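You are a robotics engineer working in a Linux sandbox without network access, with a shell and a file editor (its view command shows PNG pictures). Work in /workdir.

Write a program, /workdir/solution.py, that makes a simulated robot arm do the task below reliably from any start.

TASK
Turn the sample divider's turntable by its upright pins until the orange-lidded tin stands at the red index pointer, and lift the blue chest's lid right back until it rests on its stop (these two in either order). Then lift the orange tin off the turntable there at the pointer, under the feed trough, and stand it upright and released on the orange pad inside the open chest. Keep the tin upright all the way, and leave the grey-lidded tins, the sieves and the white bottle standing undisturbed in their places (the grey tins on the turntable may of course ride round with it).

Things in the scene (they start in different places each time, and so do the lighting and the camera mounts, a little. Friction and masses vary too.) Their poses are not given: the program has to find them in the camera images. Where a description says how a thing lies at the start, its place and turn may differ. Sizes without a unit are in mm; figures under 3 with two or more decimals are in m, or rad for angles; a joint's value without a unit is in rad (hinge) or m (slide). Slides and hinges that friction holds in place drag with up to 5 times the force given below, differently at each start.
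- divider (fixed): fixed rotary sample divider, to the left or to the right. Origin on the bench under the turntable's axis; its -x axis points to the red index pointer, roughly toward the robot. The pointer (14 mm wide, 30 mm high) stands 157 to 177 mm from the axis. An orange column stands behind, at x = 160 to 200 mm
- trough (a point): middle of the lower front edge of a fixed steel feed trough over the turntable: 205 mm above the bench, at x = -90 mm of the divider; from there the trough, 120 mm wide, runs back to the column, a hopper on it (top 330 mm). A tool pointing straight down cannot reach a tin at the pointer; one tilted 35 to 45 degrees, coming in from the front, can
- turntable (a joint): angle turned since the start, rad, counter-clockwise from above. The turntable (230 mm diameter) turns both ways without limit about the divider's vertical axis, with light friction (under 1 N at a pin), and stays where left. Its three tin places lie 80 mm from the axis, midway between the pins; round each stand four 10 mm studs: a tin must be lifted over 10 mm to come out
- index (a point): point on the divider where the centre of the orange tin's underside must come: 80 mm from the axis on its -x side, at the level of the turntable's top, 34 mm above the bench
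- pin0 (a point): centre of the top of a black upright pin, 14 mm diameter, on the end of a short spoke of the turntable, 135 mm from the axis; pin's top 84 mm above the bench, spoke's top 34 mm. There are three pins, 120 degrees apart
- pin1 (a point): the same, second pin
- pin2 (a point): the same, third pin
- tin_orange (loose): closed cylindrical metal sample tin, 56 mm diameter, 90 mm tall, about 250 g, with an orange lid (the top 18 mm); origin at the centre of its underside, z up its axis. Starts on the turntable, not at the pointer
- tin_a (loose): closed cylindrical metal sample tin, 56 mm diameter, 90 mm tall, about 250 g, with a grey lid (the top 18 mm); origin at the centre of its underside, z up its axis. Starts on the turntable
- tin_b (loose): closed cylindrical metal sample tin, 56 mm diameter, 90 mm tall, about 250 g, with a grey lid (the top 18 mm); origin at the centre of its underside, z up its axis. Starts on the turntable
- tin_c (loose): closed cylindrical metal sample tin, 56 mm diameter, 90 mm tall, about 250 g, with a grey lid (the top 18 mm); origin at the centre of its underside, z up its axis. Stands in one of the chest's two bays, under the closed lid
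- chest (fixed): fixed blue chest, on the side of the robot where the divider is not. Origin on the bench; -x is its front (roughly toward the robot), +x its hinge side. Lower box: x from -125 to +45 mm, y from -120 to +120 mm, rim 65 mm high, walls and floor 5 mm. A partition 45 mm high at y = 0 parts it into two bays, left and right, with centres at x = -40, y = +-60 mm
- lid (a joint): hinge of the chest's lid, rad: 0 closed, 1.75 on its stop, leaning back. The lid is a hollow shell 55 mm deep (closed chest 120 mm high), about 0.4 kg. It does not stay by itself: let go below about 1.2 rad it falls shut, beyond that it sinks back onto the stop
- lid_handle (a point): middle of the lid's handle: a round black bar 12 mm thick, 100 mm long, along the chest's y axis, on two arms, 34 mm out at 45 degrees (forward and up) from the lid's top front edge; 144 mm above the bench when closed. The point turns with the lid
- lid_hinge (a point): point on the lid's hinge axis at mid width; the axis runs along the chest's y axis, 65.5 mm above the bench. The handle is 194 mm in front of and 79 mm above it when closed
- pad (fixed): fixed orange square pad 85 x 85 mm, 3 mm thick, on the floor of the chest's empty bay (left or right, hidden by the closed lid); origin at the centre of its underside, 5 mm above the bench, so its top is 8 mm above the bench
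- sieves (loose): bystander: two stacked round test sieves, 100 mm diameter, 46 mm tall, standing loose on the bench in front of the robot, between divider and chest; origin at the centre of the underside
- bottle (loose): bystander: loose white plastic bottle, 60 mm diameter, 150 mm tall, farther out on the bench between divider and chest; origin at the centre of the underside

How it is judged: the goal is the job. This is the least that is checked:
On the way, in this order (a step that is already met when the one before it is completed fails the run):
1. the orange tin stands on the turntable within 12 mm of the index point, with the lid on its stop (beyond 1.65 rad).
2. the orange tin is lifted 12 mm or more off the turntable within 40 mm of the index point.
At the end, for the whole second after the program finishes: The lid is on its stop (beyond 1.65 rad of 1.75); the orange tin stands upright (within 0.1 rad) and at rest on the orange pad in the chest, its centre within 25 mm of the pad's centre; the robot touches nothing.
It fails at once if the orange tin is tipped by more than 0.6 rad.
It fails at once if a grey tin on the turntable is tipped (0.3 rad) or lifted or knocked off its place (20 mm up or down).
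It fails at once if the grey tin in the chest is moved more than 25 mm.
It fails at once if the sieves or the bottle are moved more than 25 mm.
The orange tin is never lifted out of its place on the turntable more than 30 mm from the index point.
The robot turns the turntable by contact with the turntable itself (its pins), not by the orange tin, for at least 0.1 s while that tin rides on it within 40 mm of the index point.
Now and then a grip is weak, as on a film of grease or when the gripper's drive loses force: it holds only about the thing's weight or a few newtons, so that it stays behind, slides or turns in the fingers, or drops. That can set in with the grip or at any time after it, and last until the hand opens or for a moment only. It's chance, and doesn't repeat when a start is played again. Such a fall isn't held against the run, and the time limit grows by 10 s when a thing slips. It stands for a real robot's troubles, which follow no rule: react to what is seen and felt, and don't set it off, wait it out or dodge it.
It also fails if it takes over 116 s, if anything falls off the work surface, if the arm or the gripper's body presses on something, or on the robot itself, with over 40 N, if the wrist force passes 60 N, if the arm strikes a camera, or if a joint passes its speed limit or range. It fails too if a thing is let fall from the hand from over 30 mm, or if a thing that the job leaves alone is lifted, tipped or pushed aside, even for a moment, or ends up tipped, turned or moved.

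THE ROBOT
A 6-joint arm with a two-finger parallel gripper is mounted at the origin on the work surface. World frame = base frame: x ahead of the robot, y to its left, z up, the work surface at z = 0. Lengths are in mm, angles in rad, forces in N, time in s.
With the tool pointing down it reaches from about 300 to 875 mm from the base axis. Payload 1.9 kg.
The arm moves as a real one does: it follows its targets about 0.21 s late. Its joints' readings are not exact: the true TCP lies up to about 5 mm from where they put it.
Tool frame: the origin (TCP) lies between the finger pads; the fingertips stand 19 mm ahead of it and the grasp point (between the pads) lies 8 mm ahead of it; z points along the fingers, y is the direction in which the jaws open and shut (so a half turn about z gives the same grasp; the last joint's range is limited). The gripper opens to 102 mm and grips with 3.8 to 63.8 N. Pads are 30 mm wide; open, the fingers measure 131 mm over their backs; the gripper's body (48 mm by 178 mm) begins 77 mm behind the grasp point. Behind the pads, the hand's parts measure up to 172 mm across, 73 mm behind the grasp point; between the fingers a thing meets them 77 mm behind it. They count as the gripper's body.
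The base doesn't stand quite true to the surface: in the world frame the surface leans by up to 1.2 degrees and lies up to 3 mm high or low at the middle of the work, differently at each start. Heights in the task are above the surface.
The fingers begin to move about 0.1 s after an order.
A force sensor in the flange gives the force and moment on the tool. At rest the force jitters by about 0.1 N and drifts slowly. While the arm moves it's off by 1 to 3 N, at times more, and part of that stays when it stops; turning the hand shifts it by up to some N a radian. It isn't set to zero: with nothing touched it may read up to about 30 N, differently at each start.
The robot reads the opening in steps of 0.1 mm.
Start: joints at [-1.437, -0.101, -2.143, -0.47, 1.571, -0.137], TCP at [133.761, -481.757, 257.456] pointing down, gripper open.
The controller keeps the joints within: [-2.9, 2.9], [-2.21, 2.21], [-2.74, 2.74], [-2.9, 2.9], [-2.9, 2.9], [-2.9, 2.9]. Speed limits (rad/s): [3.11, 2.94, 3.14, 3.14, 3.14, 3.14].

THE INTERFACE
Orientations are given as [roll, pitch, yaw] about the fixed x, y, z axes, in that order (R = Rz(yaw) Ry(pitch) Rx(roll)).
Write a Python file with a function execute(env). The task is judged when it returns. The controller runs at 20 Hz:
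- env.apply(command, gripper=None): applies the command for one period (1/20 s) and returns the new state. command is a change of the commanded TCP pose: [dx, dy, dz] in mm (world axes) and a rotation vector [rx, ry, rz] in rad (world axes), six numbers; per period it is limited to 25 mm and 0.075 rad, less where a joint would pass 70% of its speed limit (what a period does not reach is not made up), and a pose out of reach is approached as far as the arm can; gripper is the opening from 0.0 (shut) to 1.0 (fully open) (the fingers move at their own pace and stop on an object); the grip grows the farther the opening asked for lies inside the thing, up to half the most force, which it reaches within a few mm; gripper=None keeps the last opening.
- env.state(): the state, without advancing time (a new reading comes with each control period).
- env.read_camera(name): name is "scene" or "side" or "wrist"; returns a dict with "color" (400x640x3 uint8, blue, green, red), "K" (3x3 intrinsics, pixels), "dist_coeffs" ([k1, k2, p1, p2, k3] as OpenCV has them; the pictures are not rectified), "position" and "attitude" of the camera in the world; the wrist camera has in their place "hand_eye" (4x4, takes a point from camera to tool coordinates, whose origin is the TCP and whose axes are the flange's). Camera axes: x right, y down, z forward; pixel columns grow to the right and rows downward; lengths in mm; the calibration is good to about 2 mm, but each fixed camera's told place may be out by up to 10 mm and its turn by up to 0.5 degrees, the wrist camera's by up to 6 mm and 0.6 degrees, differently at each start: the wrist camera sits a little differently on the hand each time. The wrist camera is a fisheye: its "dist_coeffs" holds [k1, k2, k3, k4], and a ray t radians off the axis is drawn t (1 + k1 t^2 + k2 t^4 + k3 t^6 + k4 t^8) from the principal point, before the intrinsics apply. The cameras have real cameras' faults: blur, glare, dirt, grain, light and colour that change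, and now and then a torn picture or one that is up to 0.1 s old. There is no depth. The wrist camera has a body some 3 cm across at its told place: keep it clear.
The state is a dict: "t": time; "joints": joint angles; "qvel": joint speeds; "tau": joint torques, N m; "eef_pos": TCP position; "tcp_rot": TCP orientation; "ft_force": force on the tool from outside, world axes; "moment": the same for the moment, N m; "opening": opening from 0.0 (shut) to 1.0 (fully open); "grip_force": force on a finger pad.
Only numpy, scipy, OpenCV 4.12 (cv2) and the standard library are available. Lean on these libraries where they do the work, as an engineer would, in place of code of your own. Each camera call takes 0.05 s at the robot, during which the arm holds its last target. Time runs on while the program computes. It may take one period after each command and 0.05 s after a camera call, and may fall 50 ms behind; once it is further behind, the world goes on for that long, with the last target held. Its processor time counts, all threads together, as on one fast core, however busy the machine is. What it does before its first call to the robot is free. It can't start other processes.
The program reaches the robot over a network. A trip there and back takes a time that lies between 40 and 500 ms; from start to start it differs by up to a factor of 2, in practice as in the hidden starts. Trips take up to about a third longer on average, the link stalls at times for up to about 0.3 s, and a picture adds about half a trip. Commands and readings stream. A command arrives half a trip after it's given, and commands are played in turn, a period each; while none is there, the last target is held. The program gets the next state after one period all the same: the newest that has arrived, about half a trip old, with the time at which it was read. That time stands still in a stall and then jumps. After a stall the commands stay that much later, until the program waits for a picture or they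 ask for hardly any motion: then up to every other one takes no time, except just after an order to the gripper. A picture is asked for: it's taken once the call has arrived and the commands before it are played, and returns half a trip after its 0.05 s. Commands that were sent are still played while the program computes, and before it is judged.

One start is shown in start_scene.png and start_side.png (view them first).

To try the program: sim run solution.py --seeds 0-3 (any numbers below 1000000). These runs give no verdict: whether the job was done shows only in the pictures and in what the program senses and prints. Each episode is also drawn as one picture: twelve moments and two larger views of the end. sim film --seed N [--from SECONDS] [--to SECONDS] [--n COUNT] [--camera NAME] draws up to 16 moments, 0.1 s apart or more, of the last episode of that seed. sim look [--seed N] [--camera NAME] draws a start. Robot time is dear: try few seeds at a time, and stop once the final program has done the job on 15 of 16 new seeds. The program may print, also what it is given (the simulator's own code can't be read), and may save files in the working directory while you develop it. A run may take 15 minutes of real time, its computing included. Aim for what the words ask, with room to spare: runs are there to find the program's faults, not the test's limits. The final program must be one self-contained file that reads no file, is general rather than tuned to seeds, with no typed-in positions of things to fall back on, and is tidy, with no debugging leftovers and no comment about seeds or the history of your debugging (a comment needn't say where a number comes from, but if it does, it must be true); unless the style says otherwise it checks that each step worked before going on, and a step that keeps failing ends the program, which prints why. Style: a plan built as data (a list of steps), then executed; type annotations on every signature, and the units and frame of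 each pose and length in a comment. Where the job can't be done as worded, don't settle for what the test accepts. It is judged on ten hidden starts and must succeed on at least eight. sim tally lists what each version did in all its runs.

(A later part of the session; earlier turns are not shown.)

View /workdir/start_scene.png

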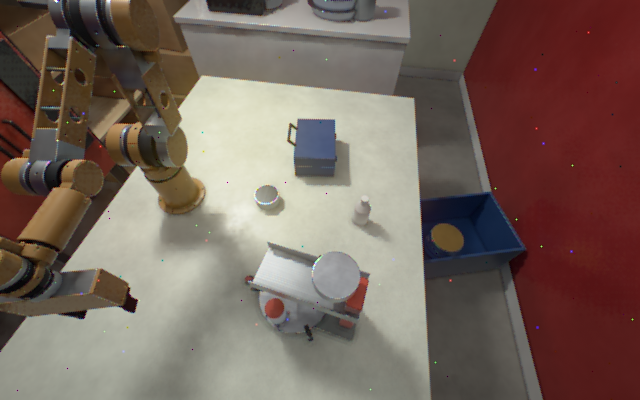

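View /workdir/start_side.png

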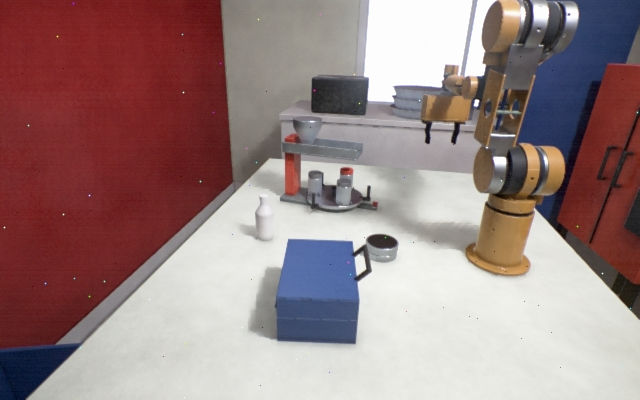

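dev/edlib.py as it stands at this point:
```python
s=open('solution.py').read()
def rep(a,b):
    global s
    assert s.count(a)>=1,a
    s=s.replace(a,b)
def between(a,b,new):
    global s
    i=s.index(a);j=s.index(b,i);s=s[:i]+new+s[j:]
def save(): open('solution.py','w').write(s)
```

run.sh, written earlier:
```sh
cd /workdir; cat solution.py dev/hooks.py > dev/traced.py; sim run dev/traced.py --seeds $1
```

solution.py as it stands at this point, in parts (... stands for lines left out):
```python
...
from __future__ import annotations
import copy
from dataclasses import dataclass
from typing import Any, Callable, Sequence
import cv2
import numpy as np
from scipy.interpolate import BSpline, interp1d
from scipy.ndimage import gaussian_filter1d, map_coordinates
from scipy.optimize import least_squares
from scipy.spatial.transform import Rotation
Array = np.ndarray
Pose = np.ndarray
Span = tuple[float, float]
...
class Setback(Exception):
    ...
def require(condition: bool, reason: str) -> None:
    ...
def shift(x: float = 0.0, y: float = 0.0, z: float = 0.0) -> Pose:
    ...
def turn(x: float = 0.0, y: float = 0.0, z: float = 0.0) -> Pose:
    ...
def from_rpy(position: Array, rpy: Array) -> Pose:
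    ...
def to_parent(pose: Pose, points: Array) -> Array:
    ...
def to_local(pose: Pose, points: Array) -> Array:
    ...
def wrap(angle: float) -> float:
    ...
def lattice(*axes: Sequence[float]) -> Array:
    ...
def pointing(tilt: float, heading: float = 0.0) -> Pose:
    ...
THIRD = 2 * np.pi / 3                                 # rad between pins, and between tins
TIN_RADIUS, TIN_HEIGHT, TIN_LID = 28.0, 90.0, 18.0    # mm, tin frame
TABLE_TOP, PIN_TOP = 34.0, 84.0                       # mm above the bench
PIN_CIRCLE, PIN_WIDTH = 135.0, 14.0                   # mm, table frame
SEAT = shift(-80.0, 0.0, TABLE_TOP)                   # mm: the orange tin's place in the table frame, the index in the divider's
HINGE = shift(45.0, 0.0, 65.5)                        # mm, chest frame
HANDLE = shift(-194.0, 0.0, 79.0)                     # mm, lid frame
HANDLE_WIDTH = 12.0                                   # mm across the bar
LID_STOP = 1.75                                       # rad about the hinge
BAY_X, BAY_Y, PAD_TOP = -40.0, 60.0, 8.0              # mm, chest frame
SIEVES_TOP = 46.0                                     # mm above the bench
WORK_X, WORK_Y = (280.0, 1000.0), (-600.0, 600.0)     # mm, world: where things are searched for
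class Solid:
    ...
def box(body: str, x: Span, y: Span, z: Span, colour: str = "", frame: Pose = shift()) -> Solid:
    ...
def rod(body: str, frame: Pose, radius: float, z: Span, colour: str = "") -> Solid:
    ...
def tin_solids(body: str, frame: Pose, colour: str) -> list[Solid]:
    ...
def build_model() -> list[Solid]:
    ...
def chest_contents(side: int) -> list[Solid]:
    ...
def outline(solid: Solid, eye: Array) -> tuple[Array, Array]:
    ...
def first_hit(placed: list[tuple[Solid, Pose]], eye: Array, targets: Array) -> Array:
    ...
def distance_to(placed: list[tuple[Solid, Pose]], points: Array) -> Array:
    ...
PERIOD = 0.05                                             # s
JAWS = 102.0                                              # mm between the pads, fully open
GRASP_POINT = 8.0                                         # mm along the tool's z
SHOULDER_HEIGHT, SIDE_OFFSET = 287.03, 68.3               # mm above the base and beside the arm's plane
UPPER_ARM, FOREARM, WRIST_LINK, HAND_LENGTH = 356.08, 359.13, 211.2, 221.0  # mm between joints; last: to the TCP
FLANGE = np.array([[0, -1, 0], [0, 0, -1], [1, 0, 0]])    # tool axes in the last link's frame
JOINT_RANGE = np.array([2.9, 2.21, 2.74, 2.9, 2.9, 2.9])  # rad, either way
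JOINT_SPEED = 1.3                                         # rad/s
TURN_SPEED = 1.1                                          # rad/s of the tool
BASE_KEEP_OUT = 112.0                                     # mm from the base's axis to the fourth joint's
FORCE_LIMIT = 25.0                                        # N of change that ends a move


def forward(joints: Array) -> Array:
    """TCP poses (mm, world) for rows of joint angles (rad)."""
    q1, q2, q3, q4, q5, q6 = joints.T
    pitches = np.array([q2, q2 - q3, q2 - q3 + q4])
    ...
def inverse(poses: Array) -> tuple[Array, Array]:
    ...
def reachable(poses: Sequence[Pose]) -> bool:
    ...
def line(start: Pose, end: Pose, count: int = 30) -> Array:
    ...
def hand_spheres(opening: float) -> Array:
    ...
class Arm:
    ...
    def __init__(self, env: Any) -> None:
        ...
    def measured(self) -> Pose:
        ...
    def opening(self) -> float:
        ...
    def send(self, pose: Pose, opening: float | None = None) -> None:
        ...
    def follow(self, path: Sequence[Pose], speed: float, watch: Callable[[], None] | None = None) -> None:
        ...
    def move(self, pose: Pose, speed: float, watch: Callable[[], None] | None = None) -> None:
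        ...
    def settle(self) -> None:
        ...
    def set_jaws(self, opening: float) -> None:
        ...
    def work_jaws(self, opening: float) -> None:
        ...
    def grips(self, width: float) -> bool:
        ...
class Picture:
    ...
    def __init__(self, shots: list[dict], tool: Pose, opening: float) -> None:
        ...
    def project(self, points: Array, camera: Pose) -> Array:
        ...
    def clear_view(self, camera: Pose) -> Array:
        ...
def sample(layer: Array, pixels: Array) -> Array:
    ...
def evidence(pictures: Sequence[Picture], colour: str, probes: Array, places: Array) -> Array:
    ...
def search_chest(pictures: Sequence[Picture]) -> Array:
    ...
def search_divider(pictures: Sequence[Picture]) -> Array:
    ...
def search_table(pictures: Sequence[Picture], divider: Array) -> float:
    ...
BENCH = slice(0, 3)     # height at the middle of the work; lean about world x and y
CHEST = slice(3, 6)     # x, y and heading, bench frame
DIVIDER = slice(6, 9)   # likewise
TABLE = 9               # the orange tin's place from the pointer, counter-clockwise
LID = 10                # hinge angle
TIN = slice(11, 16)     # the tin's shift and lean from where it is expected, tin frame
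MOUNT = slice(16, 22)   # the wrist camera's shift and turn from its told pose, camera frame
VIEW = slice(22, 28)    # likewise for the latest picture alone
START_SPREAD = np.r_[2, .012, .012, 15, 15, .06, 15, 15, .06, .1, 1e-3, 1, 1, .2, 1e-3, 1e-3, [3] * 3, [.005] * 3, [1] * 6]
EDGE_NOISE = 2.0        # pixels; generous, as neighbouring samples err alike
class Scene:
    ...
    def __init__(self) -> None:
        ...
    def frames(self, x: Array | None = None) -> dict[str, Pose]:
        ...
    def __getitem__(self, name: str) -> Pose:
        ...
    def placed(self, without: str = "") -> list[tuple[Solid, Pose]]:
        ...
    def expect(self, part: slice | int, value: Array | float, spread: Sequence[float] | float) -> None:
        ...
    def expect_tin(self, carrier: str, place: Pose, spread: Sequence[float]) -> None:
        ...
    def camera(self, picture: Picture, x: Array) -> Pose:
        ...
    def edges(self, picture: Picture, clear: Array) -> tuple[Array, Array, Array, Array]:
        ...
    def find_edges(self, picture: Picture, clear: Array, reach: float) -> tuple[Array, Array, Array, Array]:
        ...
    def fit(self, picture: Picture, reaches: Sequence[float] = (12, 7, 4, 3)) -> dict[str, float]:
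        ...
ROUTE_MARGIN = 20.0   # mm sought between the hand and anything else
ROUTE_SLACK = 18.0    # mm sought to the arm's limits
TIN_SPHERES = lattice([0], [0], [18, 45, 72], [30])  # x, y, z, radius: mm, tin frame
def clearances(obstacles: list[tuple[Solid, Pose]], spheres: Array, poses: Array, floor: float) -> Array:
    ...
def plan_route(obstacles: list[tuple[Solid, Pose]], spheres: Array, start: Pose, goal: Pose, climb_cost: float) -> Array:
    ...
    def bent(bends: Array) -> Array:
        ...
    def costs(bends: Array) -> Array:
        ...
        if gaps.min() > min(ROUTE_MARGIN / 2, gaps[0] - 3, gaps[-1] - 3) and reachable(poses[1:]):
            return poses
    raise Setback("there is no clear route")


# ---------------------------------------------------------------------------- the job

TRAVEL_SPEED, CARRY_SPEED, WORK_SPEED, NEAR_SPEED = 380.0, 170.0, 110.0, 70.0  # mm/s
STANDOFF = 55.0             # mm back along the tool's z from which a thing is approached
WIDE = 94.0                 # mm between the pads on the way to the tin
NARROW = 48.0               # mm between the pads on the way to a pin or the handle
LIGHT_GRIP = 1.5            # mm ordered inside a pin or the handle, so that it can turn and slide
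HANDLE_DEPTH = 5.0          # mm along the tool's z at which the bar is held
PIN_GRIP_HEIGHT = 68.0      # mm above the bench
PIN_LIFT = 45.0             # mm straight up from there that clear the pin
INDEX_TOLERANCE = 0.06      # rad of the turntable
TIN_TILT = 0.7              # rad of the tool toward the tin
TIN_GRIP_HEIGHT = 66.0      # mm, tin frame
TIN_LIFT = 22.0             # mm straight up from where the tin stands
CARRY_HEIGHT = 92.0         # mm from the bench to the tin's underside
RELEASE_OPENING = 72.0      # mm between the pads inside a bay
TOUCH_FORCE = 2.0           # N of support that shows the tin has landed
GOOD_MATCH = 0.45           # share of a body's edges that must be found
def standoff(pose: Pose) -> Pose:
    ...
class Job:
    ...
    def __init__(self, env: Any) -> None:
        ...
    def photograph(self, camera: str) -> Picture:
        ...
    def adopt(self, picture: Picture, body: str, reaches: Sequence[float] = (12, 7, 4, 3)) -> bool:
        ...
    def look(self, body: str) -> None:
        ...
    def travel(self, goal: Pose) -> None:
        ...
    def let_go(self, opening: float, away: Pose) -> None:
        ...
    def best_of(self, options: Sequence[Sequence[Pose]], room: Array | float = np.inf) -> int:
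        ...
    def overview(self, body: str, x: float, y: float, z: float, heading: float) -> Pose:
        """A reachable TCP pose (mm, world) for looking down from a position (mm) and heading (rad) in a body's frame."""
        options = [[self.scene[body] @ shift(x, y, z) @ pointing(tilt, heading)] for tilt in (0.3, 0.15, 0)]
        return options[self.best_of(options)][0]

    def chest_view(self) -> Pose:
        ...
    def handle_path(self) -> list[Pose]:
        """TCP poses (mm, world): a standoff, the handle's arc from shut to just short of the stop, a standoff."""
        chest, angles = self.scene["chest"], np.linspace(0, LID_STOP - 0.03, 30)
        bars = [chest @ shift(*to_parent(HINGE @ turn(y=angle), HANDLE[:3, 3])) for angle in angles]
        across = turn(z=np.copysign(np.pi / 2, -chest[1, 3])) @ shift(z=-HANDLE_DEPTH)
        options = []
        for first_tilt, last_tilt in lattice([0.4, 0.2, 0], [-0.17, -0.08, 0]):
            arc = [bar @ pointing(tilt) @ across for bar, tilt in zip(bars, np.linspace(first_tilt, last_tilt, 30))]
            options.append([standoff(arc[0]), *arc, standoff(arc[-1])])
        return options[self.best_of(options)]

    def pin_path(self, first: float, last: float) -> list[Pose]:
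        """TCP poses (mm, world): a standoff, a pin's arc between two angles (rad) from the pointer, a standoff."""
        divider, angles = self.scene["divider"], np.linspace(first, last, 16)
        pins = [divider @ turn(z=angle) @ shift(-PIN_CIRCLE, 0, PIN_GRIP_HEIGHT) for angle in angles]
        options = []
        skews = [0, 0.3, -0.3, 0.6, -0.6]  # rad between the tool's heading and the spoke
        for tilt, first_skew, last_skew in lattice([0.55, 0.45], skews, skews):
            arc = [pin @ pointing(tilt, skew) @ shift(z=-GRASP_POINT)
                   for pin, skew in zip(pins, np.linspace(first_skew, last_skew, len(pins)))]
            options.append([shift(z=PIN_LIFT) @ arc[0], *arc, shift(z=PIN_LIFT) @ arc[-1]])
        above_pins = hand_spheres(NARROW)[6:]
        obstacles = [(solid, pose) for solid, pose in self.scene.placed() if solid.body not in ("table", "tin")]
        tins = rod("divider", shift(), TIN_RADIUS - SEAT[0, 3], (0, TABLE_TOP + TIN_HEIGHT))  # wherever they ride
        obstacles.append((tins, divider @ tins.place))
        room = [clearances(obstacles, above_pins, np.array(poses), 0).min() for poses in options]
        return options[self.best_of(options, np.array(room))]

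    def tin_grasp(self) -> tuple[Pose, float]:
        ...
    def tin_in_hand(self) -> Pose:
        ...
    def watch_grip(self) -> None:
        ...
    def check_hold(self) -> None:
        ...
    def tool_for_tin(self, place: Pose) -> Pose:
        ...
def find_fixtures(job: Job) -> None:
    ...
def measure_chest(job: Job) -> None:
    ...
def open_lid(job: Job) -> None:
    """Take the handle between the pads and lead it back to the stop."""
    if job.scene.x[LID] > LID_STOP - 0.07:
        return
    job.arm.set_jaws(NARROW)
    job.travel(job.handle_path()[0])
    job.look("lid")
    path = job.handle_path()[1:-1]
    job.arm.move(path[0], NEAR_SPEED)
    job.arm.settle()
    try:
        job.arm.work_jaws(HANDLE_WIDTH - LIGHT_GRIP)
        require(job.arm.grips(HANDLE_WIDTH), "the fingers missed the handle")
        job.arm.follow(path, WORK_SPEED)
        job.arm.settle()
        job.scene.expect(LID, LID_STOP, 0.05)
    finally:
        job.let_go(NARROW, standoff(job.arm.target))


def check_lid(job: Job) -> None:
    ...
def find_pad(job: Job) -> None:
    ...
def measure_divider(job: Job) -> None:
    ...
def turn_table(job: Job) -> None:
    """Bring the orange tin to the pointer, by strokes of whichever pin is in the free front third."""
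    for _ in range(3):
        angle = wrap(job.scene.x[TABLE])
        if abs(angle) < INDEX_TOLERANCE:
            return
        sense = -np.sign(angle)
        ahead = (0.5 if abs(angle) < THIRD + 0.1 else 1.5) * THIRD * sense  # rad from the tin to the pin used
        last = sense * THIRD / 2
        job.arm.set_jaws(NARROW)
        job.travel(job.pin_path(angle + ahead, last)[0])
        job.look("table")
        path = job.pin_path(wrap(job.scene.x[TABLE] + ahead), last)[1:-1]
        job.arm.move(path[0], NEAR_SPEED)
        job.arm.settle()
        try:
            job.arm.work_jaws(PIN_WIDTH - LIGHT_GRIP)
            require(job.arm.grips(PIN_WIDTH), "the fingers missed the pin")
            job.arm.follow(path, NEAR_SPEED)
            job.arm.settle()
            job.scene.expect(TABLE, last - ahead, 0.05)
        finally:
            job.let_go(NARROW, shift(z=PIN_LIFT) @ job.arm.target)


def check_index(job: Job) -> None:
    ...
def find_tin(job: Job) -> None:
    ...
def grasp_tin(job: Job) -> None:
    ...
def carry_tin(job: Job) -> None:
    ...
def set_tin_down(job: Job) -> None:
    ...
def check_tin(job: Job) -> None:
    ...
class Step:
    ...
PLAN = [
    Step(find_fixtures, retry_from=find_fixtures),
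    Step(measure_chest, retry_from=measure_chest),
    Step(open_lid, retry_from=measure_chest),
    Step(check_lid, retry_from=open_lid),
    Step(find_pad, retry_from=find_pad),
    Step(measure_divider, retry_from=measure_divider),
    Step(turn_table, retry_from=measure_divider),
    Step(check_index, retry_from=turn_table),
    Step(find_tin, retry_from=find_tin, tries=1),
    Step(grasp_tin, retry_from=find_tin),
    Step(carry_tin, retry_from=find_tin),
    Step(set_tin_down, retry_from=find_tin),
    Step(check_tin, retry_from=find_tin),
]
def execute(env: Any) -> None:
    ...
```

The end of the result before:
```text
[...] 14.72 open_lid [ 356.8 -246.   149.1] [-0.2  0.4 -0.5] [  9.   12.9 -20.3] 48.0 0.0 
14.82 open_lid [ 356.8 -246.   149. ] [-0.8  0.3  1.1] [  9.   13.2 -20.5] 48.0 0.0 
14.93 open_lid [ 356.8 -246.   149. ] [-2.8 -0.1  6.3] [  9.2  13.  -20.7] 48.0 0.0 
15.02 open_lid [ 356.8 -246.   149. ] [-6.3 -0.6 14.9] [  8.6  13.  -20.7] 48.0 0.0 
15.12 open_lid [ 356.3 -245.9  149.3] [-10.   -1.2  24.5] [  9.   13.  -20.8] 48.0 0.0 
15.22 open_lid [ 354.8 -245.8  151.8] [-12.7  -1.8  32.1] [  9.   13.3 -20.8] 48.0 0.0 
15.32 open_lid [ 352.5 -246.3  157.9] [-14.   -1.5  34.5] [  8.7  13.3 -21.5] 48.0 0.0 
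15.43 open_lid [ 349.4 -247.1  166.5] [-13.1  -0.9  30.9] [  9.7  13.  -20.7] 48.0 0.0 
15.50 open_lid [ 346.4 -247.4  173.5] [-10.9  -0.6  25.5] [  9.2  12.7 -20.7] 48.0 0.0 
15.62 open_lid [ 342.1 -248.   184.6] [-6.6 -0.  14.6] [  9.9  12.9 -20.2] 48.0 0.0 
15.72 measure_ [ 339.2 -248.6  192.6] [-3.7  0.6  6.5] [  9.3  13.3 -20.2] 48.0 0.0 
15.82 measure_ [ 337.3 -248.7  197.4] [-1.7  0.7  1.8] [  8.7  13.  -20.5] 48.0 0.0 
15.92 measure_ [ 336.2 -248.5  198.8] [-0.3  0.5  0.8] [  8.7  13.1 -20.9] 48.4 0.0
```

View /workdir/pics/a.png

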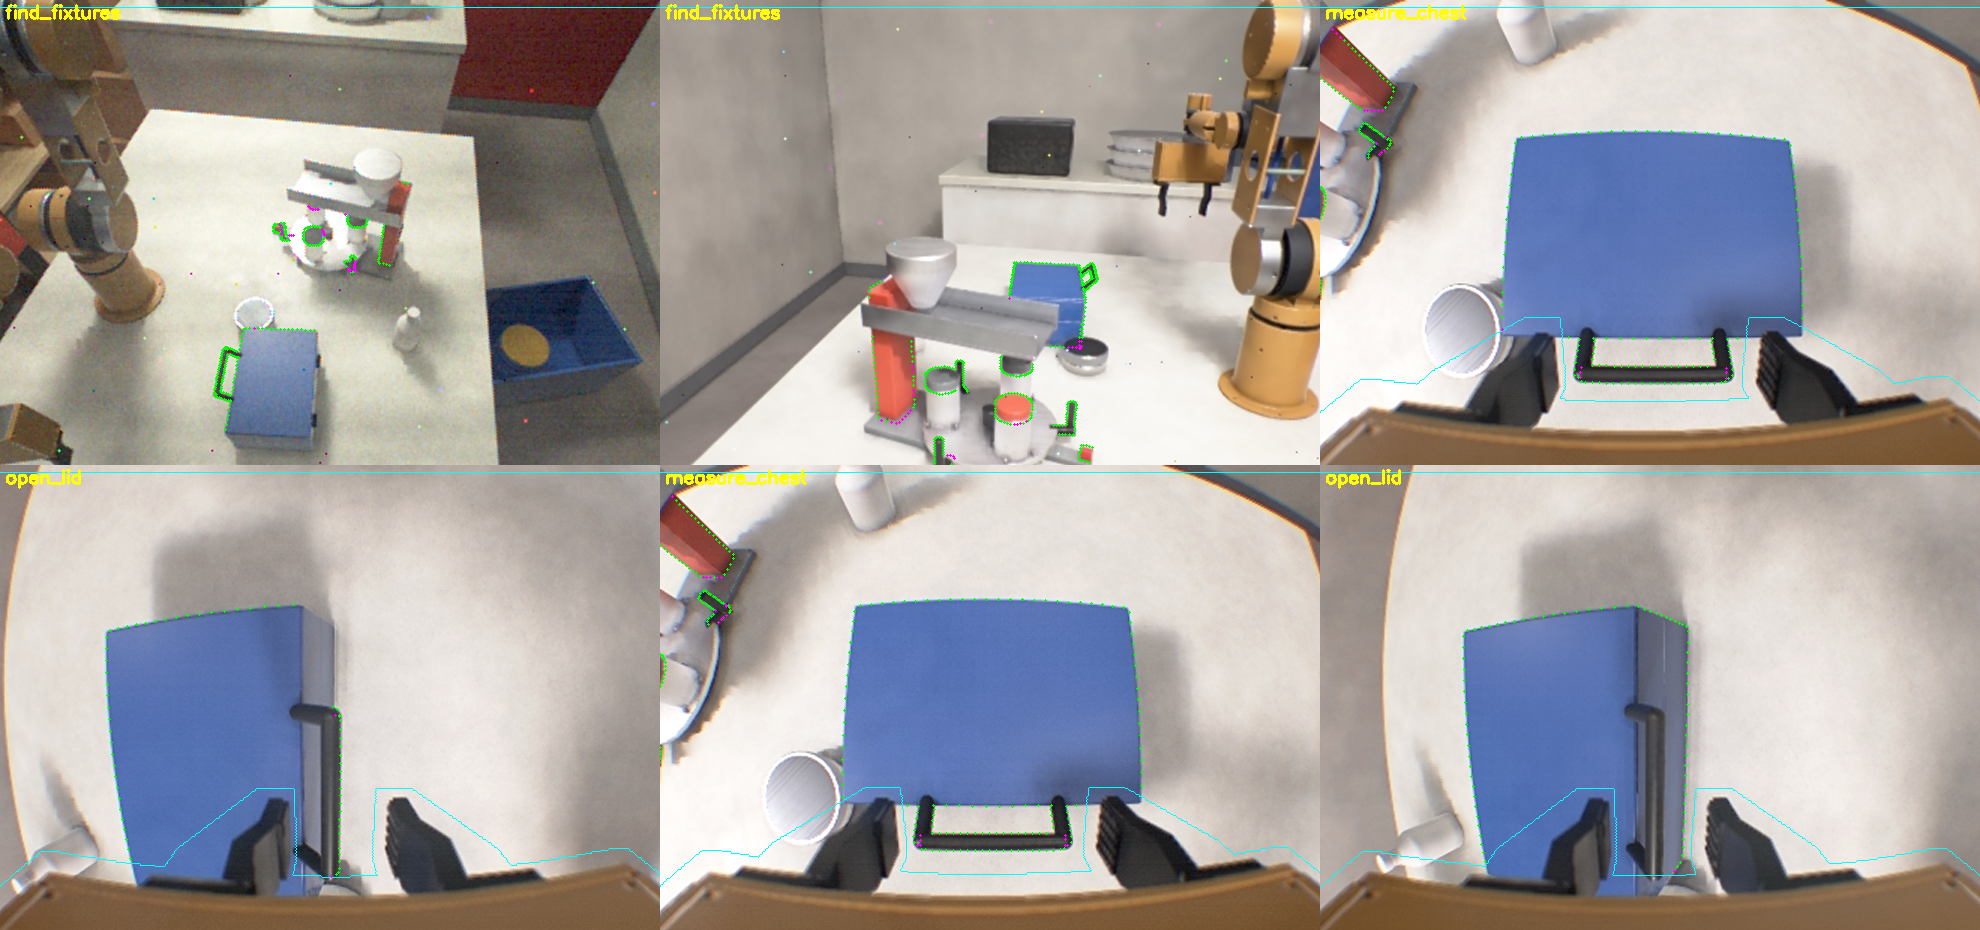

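```bash
cd /workdir; python3 - <<'E'
import sys;sys.path.insert(0,'dev')
from edlib import *
between('        across = turn(','        return options[self','''        outward = np.sign(chest[1, 3])
        options = []
        for most, lean, least in lattice([0.75, 0.65, 0.55, 0.4], [0, 0.25, 0.45], [-0.17, -0.08, 0]):
            # Pads nearly square to the bar's motion let it slide instead of wedging against the hinge.
            tilts = np.clip(0.95 - angles, least, most)
            leans = lean * (1 - angles / angles[-1])  # rad sideways, which keeps the wrist off the base
            arc = [bar @ pointing(tilt) @ turn(z=-outward * np.pi / 2) @ turn(y=-side) @ shift(z=-HANDLE_DEPTH)
                   for bar, tilt, side in zip(bars, tilts, leans)]
            options.append([standoff(arc[0]), *arc, standoff(arc[-1])])
''')
rep('LIGHT_GRIP = 1.5            # mm ordered inside a pin or the handle, so that it can turn and slide','PLAY = 3.0                  # mm left round a pin or the handle, so that it can turn and slide')
rep('''HANDLE_WIDTH - LIGHT_GRIP)
        require(job.arm.grips(HANDLE_WIDTH), "the fingers missed the handle")''','HANDLE_WIDTH + PLAY)')
rep('''PIN_WIDTH - LIGHT_GRIP)
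            require(job.arm.grips(PIN_WIDTH), "the fingers missed the pin")''','PIN_WIDTH + PLAY)')
rep('last = sense * THIRD / 2','last = sense * (THIRD + PLAY / PIN_CIRCLE) / 2')
rep('job.arm.follow(path, WORK_SPEED)','job.arm.follow(path, ARC_SPEED)')
rep('job.arm.follow(path, NEAR_SPEED)','job.arm.follow(path, ARC_SPEED)')
rep('WORK_SPEED, NEAR_SPEED = 380.0, 170.0, 110.0, 70.0','WORK_SPEED, ARC_SPEED, NEAR_SPEED = 380.0, 170.0, 110.0, 80.0, 60.0')
rep('FORCE_LIMIT = 25.0','FORCE_LIMIT = 20.0')
save()
E
cat > dev/hopt.py <<'E'
import sys;sys.path.insert(0,'.');sys.argv=['',0]
exec(open('dev/off.py').read())
for sg in ('',):
  for x in L:
    j=Job(Env());j.scene.x[3:10]=x[3:10]
    b=j.best_of
    def bo(o,room=np.inf):
        i=b(o,room);print(x[3:6],lattice([0.75, 0.65, 0.55, 0.4], [0, 0.25, 0.45], [-0.17, -0.08, 0])[i],np.array([inverse(np.array(p))[1].min() for p in o])[1::3].round(),o[i][1][:3,2]);return i
    j.best_of=bo;j.handle_path()
E
python3 dev/hopt.py
```

```text
[[   0.27   -0.96    0.    133.77]
 [  -0.96   -0.27    0.   -481.48]
 [  -0.     -0.     -1.    257.01]
 [   0.      0.      0.      1.  ]] (array([[-1.44, -0.1 , -2.14, -0.47,  1.57, -0.14]]), array([214.4]))
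[596.97 175.39  -0.13] [ 0.75  0.   -0.17] [34. 58. 81. 30. 64. 81. 36. 78. 81. 59. 81. 81.] [ 0.68 -0.09 -0.73]
[505.28 336.46  -0.03] [ 0.75  0.   -0.17] [ 53. 100. 108.  54. 108. 108.  62. 108. 108.  84. 108. 108.] [ 0.68 -0.02 -0.73]
[ 571.62 -252.39   -0.2 ] [ 0.75  0.45 -0.17] [-7. -4. 30. -7.  9. 50.  4. 30. 69. 36. 69. 71.] [ 0.69  0.31 -0.66]
[ 549.9  -188.51   -0.13] [ 0.55  0.45 -0.17] [-51. -53.  -8. -54. -36.   8. -43. -13.  23.  -9.  22.  53.] [ 0.52  0.37 -0.77]
[473.91 234.54  -0.17] [ 0.75  0.25 -0.17] [-19.  33.  78. -17.  38.  89.  -9.  46. 101.  13.  64. 120.] [ 0.61 -0.36 -0.71]
[ 551.25 -238.39   -0.06] [ 0.75  0.45 -0.17] [-29.   1.  53. -22.  20.  66.  -7.  42.  83.  27.  68.  98.] [ 0.64  0.4  -0.66]
[566.66 206.2    0.13] [ 0.75  0.45 -0.17] [ -3.  12.  30. -13.   9.  34. -11.  16.  47.  15.  45.  73.] [ 0.67 -0.35 -0.66]
[ 606.81 -210.2    -0.03] [ 0.75  0.25 -0.17] [14. 30. 58. 17. 46. 58. 30. 58. 58. 58. 58. 58.] [ 0.67  0.23 -0.71]
[621.77 182.23   0.14] [ 0.75  0.   -0.08] [31. 48. 48. 24. 45. 48. 29. 48. 48. 48. 48. 48.] [ 0.67  0.1  -0.73]
[ 508.98 -261.67   -0.15] [ 0.75  0.45 -0.17] [-61. -30.  21. -55. -10.  35. -39.   9.  51.  -3.  36.  80.] [ 0.67  0.34 -0.66]
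[ 501.51 -277.3     0.14] [ 0.75  0.25 -0.17] [  9.  81. 141.  21.  90. 141.  36. 100. 141.  56. 119. 141.] [ 0.62  0.34 -0.71]
[576.53 362.68  -0.14] [ 0.75  0.   -0.17] [48. 48. 48. 48. 48. 48. 48. 48. 48. 48. 48. 48.] [ 0.68 -0.09 -0.73]
[509.5  328.69   0.09] [ 0.75  0.   -0.17] [ 28.  58. 100.  26.  67. 100.  32.  81. 100.  55. 100. 100.] [ 0.68  0.06 -0.73]
[ 595.21 -269.62   -0.06] [ 0.75  0.   -0.17] [30. 51. 51. 36. 51. 51. 50. 51. 51. 51. 51. 51.] [ 0.68 -0.04 -0.73]
[634.25 177.37  -0.2 ] [ 0.75  0.   -0.17] [51. 51. 51. 51. 51. 51. 51. 51. 51. 51. 51. 51.] [ 0.67 -0.13 -0.73]
[611.96 234.83   0.14] [ 0.75  0.   -0.08] [43. 43. 43. 39. 43. 43. 43. 43. 43. 43. 43. 43.] [ 0.67  0.1  -0.73]
```

```bash
cd /workdir; sed -i 's/\[0, 0.25, 0.45\], \[-0.17/[0, 0.25, 0.45, 0.6], [-0.17/; s/skews = \[0, 0.3, -0.3, 0.6, -0.6\]/skews = [0, 0.3, -0.3, 0.6, -0.6, 0.85, -0.85]/' solution.py; time bash dev/run.sh 0;  python3 dev/an.py -1 f
```

```text
seed 0: ran (55.62 s, 1.76 s of it while the program computed)
  peaks (forces smoothed over 0.04 s; joint_speed as a share of its limit): {'wrist_N': 4.34, 'joint_speed': 0.41}
  printed:
    49.2 s: grasp_tin failed: the wrist camera does not show the tin where it is expected
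    54.1 s: find_tin failed: lost
    Giving up: find_tin failed 1 times.
    /workdir/data/r_21892162.pkl find_fixt 0 measure_c 2 open_lid 5 check_lid 20 find_pad 24 measure_d 25 turn_tabl 28 check_ind 39 find_tin 43 grasp_tin 43 find_tin 49
seed 0 drawn, picture: /workdir/pics/film_19_0.png
1 run
0 find_fixtur [0.22 0.32 2.45] [ 504.11 -225.45    0.1   514.93  266.19   -0.17   -0.77   -0.  ] [0. 0. 0. 0. 0.] [0. 0. 0. 0. 0. 0.] lid 0.99 div 0.97 tab 0.77
1 find_fixtur [ 0.03 10.98  1.62] [ 504.88 -229.64    0.09  514.11  256.87   -0.17   -0.77   -0.  ] [ 0.13  0.2  -0.   -0.    0.  ] [-0. -0. -0. -0. -0. -0.] che 0.57 lid 0.99 div 0.74 tab 0.91 tin 0.93
2 measure_che [ 0.66 11.15  4.3 ] [ 503.98 -230.64    0.09  513.59  255.29   -0.18   -0.77    0.  ] [ 0.07  0.3   0.   -0.    0.  ] [-0.77 -0.17  1.58  0.22  0.92 -1.82] lid 0.95 div 0.68 tab 0.96 tin 0.95
3 open_lid    [ 1.15 10.46  3.99] [ 505.7  -231.38    0.09  515.1   254.51   -0.18   -0.77   -0.  ] [ 0.07  0.28  0.   -0.    0.  ] [-0.08 -1.47  1.15  1.19  1.93 -2.25] che 1.00 lid 0.96
4 check_lid   [ 1.27 10.7   4.53] [ 505.76 -231.36    0.09  515.07  254.2    -0.18   -0.76    1.76] [ 0.04  0.41  0.01 -0.   -0.  ] [-0.27 -1.49  1.32  1.19  2.15 -2.22] che 1.00 lid 1.00 div 0.78 tab 0.95 tin 0.85
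5 find_pad    [ 1.32 10.73  4.7 ] [ 505.82 -231.32    0.09  515.06  254.19   -0.18   -0.76    1.76] [ 0.02  0.53  0.01 -0.   -0.  ] [-0.33 -1.46  1.38  1.18  2.07 -2.21] che 1.00 lid 1.00 div 0.79 tab 0.96 tin 0.76
6 measure_div [ 1.05 11.05  3.62] [ 508.26 -230.34    0.09  518.03  254.46   -0.18   -0.76    1.76] [ 0.04  0.52  0.01 -0.   -0.  ] [-1.72 -3.52  2.05  2.    2.29 -0.8 ] che 0.73 lid 0.93 div 0.59 tab 0.71
7 turn_table  [ 1.79 11.23  3.5 ] [ 507.2  -231.36    0.09  518.32  253.14   -0.18   -0.76    1.75] [-0.04  0.91  0.02 -0.   -0.  ] [-1.53 -1.78  1.44  3.36  2.78  2.02] che 0.80 lid 0.92 tab 0.81 tin 0.71
8 check_index [ 1.99 10.41  3.37] [ 506.56 -231.84    0.09  517.76  252.57   -0.18   -0.      1.75] [-0.21  0.81  0.01 -0.   -0.  ] [-1.67 -1.16  1.07  3.    3.48  2.48] che 0.78 lid 0.94 tab 1.00 tin 0.73
9 grasp_tin   [2.01 9.78 2.99] [ 506.42 -231.95    0.09  517.56  252.43   -0.18   -0.      1.75] [-0.31  0.75  0.01 -0.   -0.  ] [-1.9  -1.    0.97  2.8   4.12  2.56] che 0.79 lid 0.92 tab 1.00 tin 0.60
10 grasp_tin   [2.05 9.56 2.8 ] [ 506.29 -232.08    0.09  517.46  252.33   -0.18   -0.      1.75] [0. 0. 0. 0. 0.] [-1.96 -0.84  0.89  2.81  4.35  2.61] che 0.77 lid 0.96 tab 0.86
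11 grasp_tin   [2.05 9.57 2.81] [ 506.29 -232.08    0.09  517.46  252.33   -0.18   -0.      1.75] [0. 0. 0. 0. 0.] [-1.95 -0.85  0.89  2.79  4.34  2.62] che 0.77 lid 0.96 tab 0.86

real	1m49.940s
user	0m0.072s
sys	0m0.033s
```

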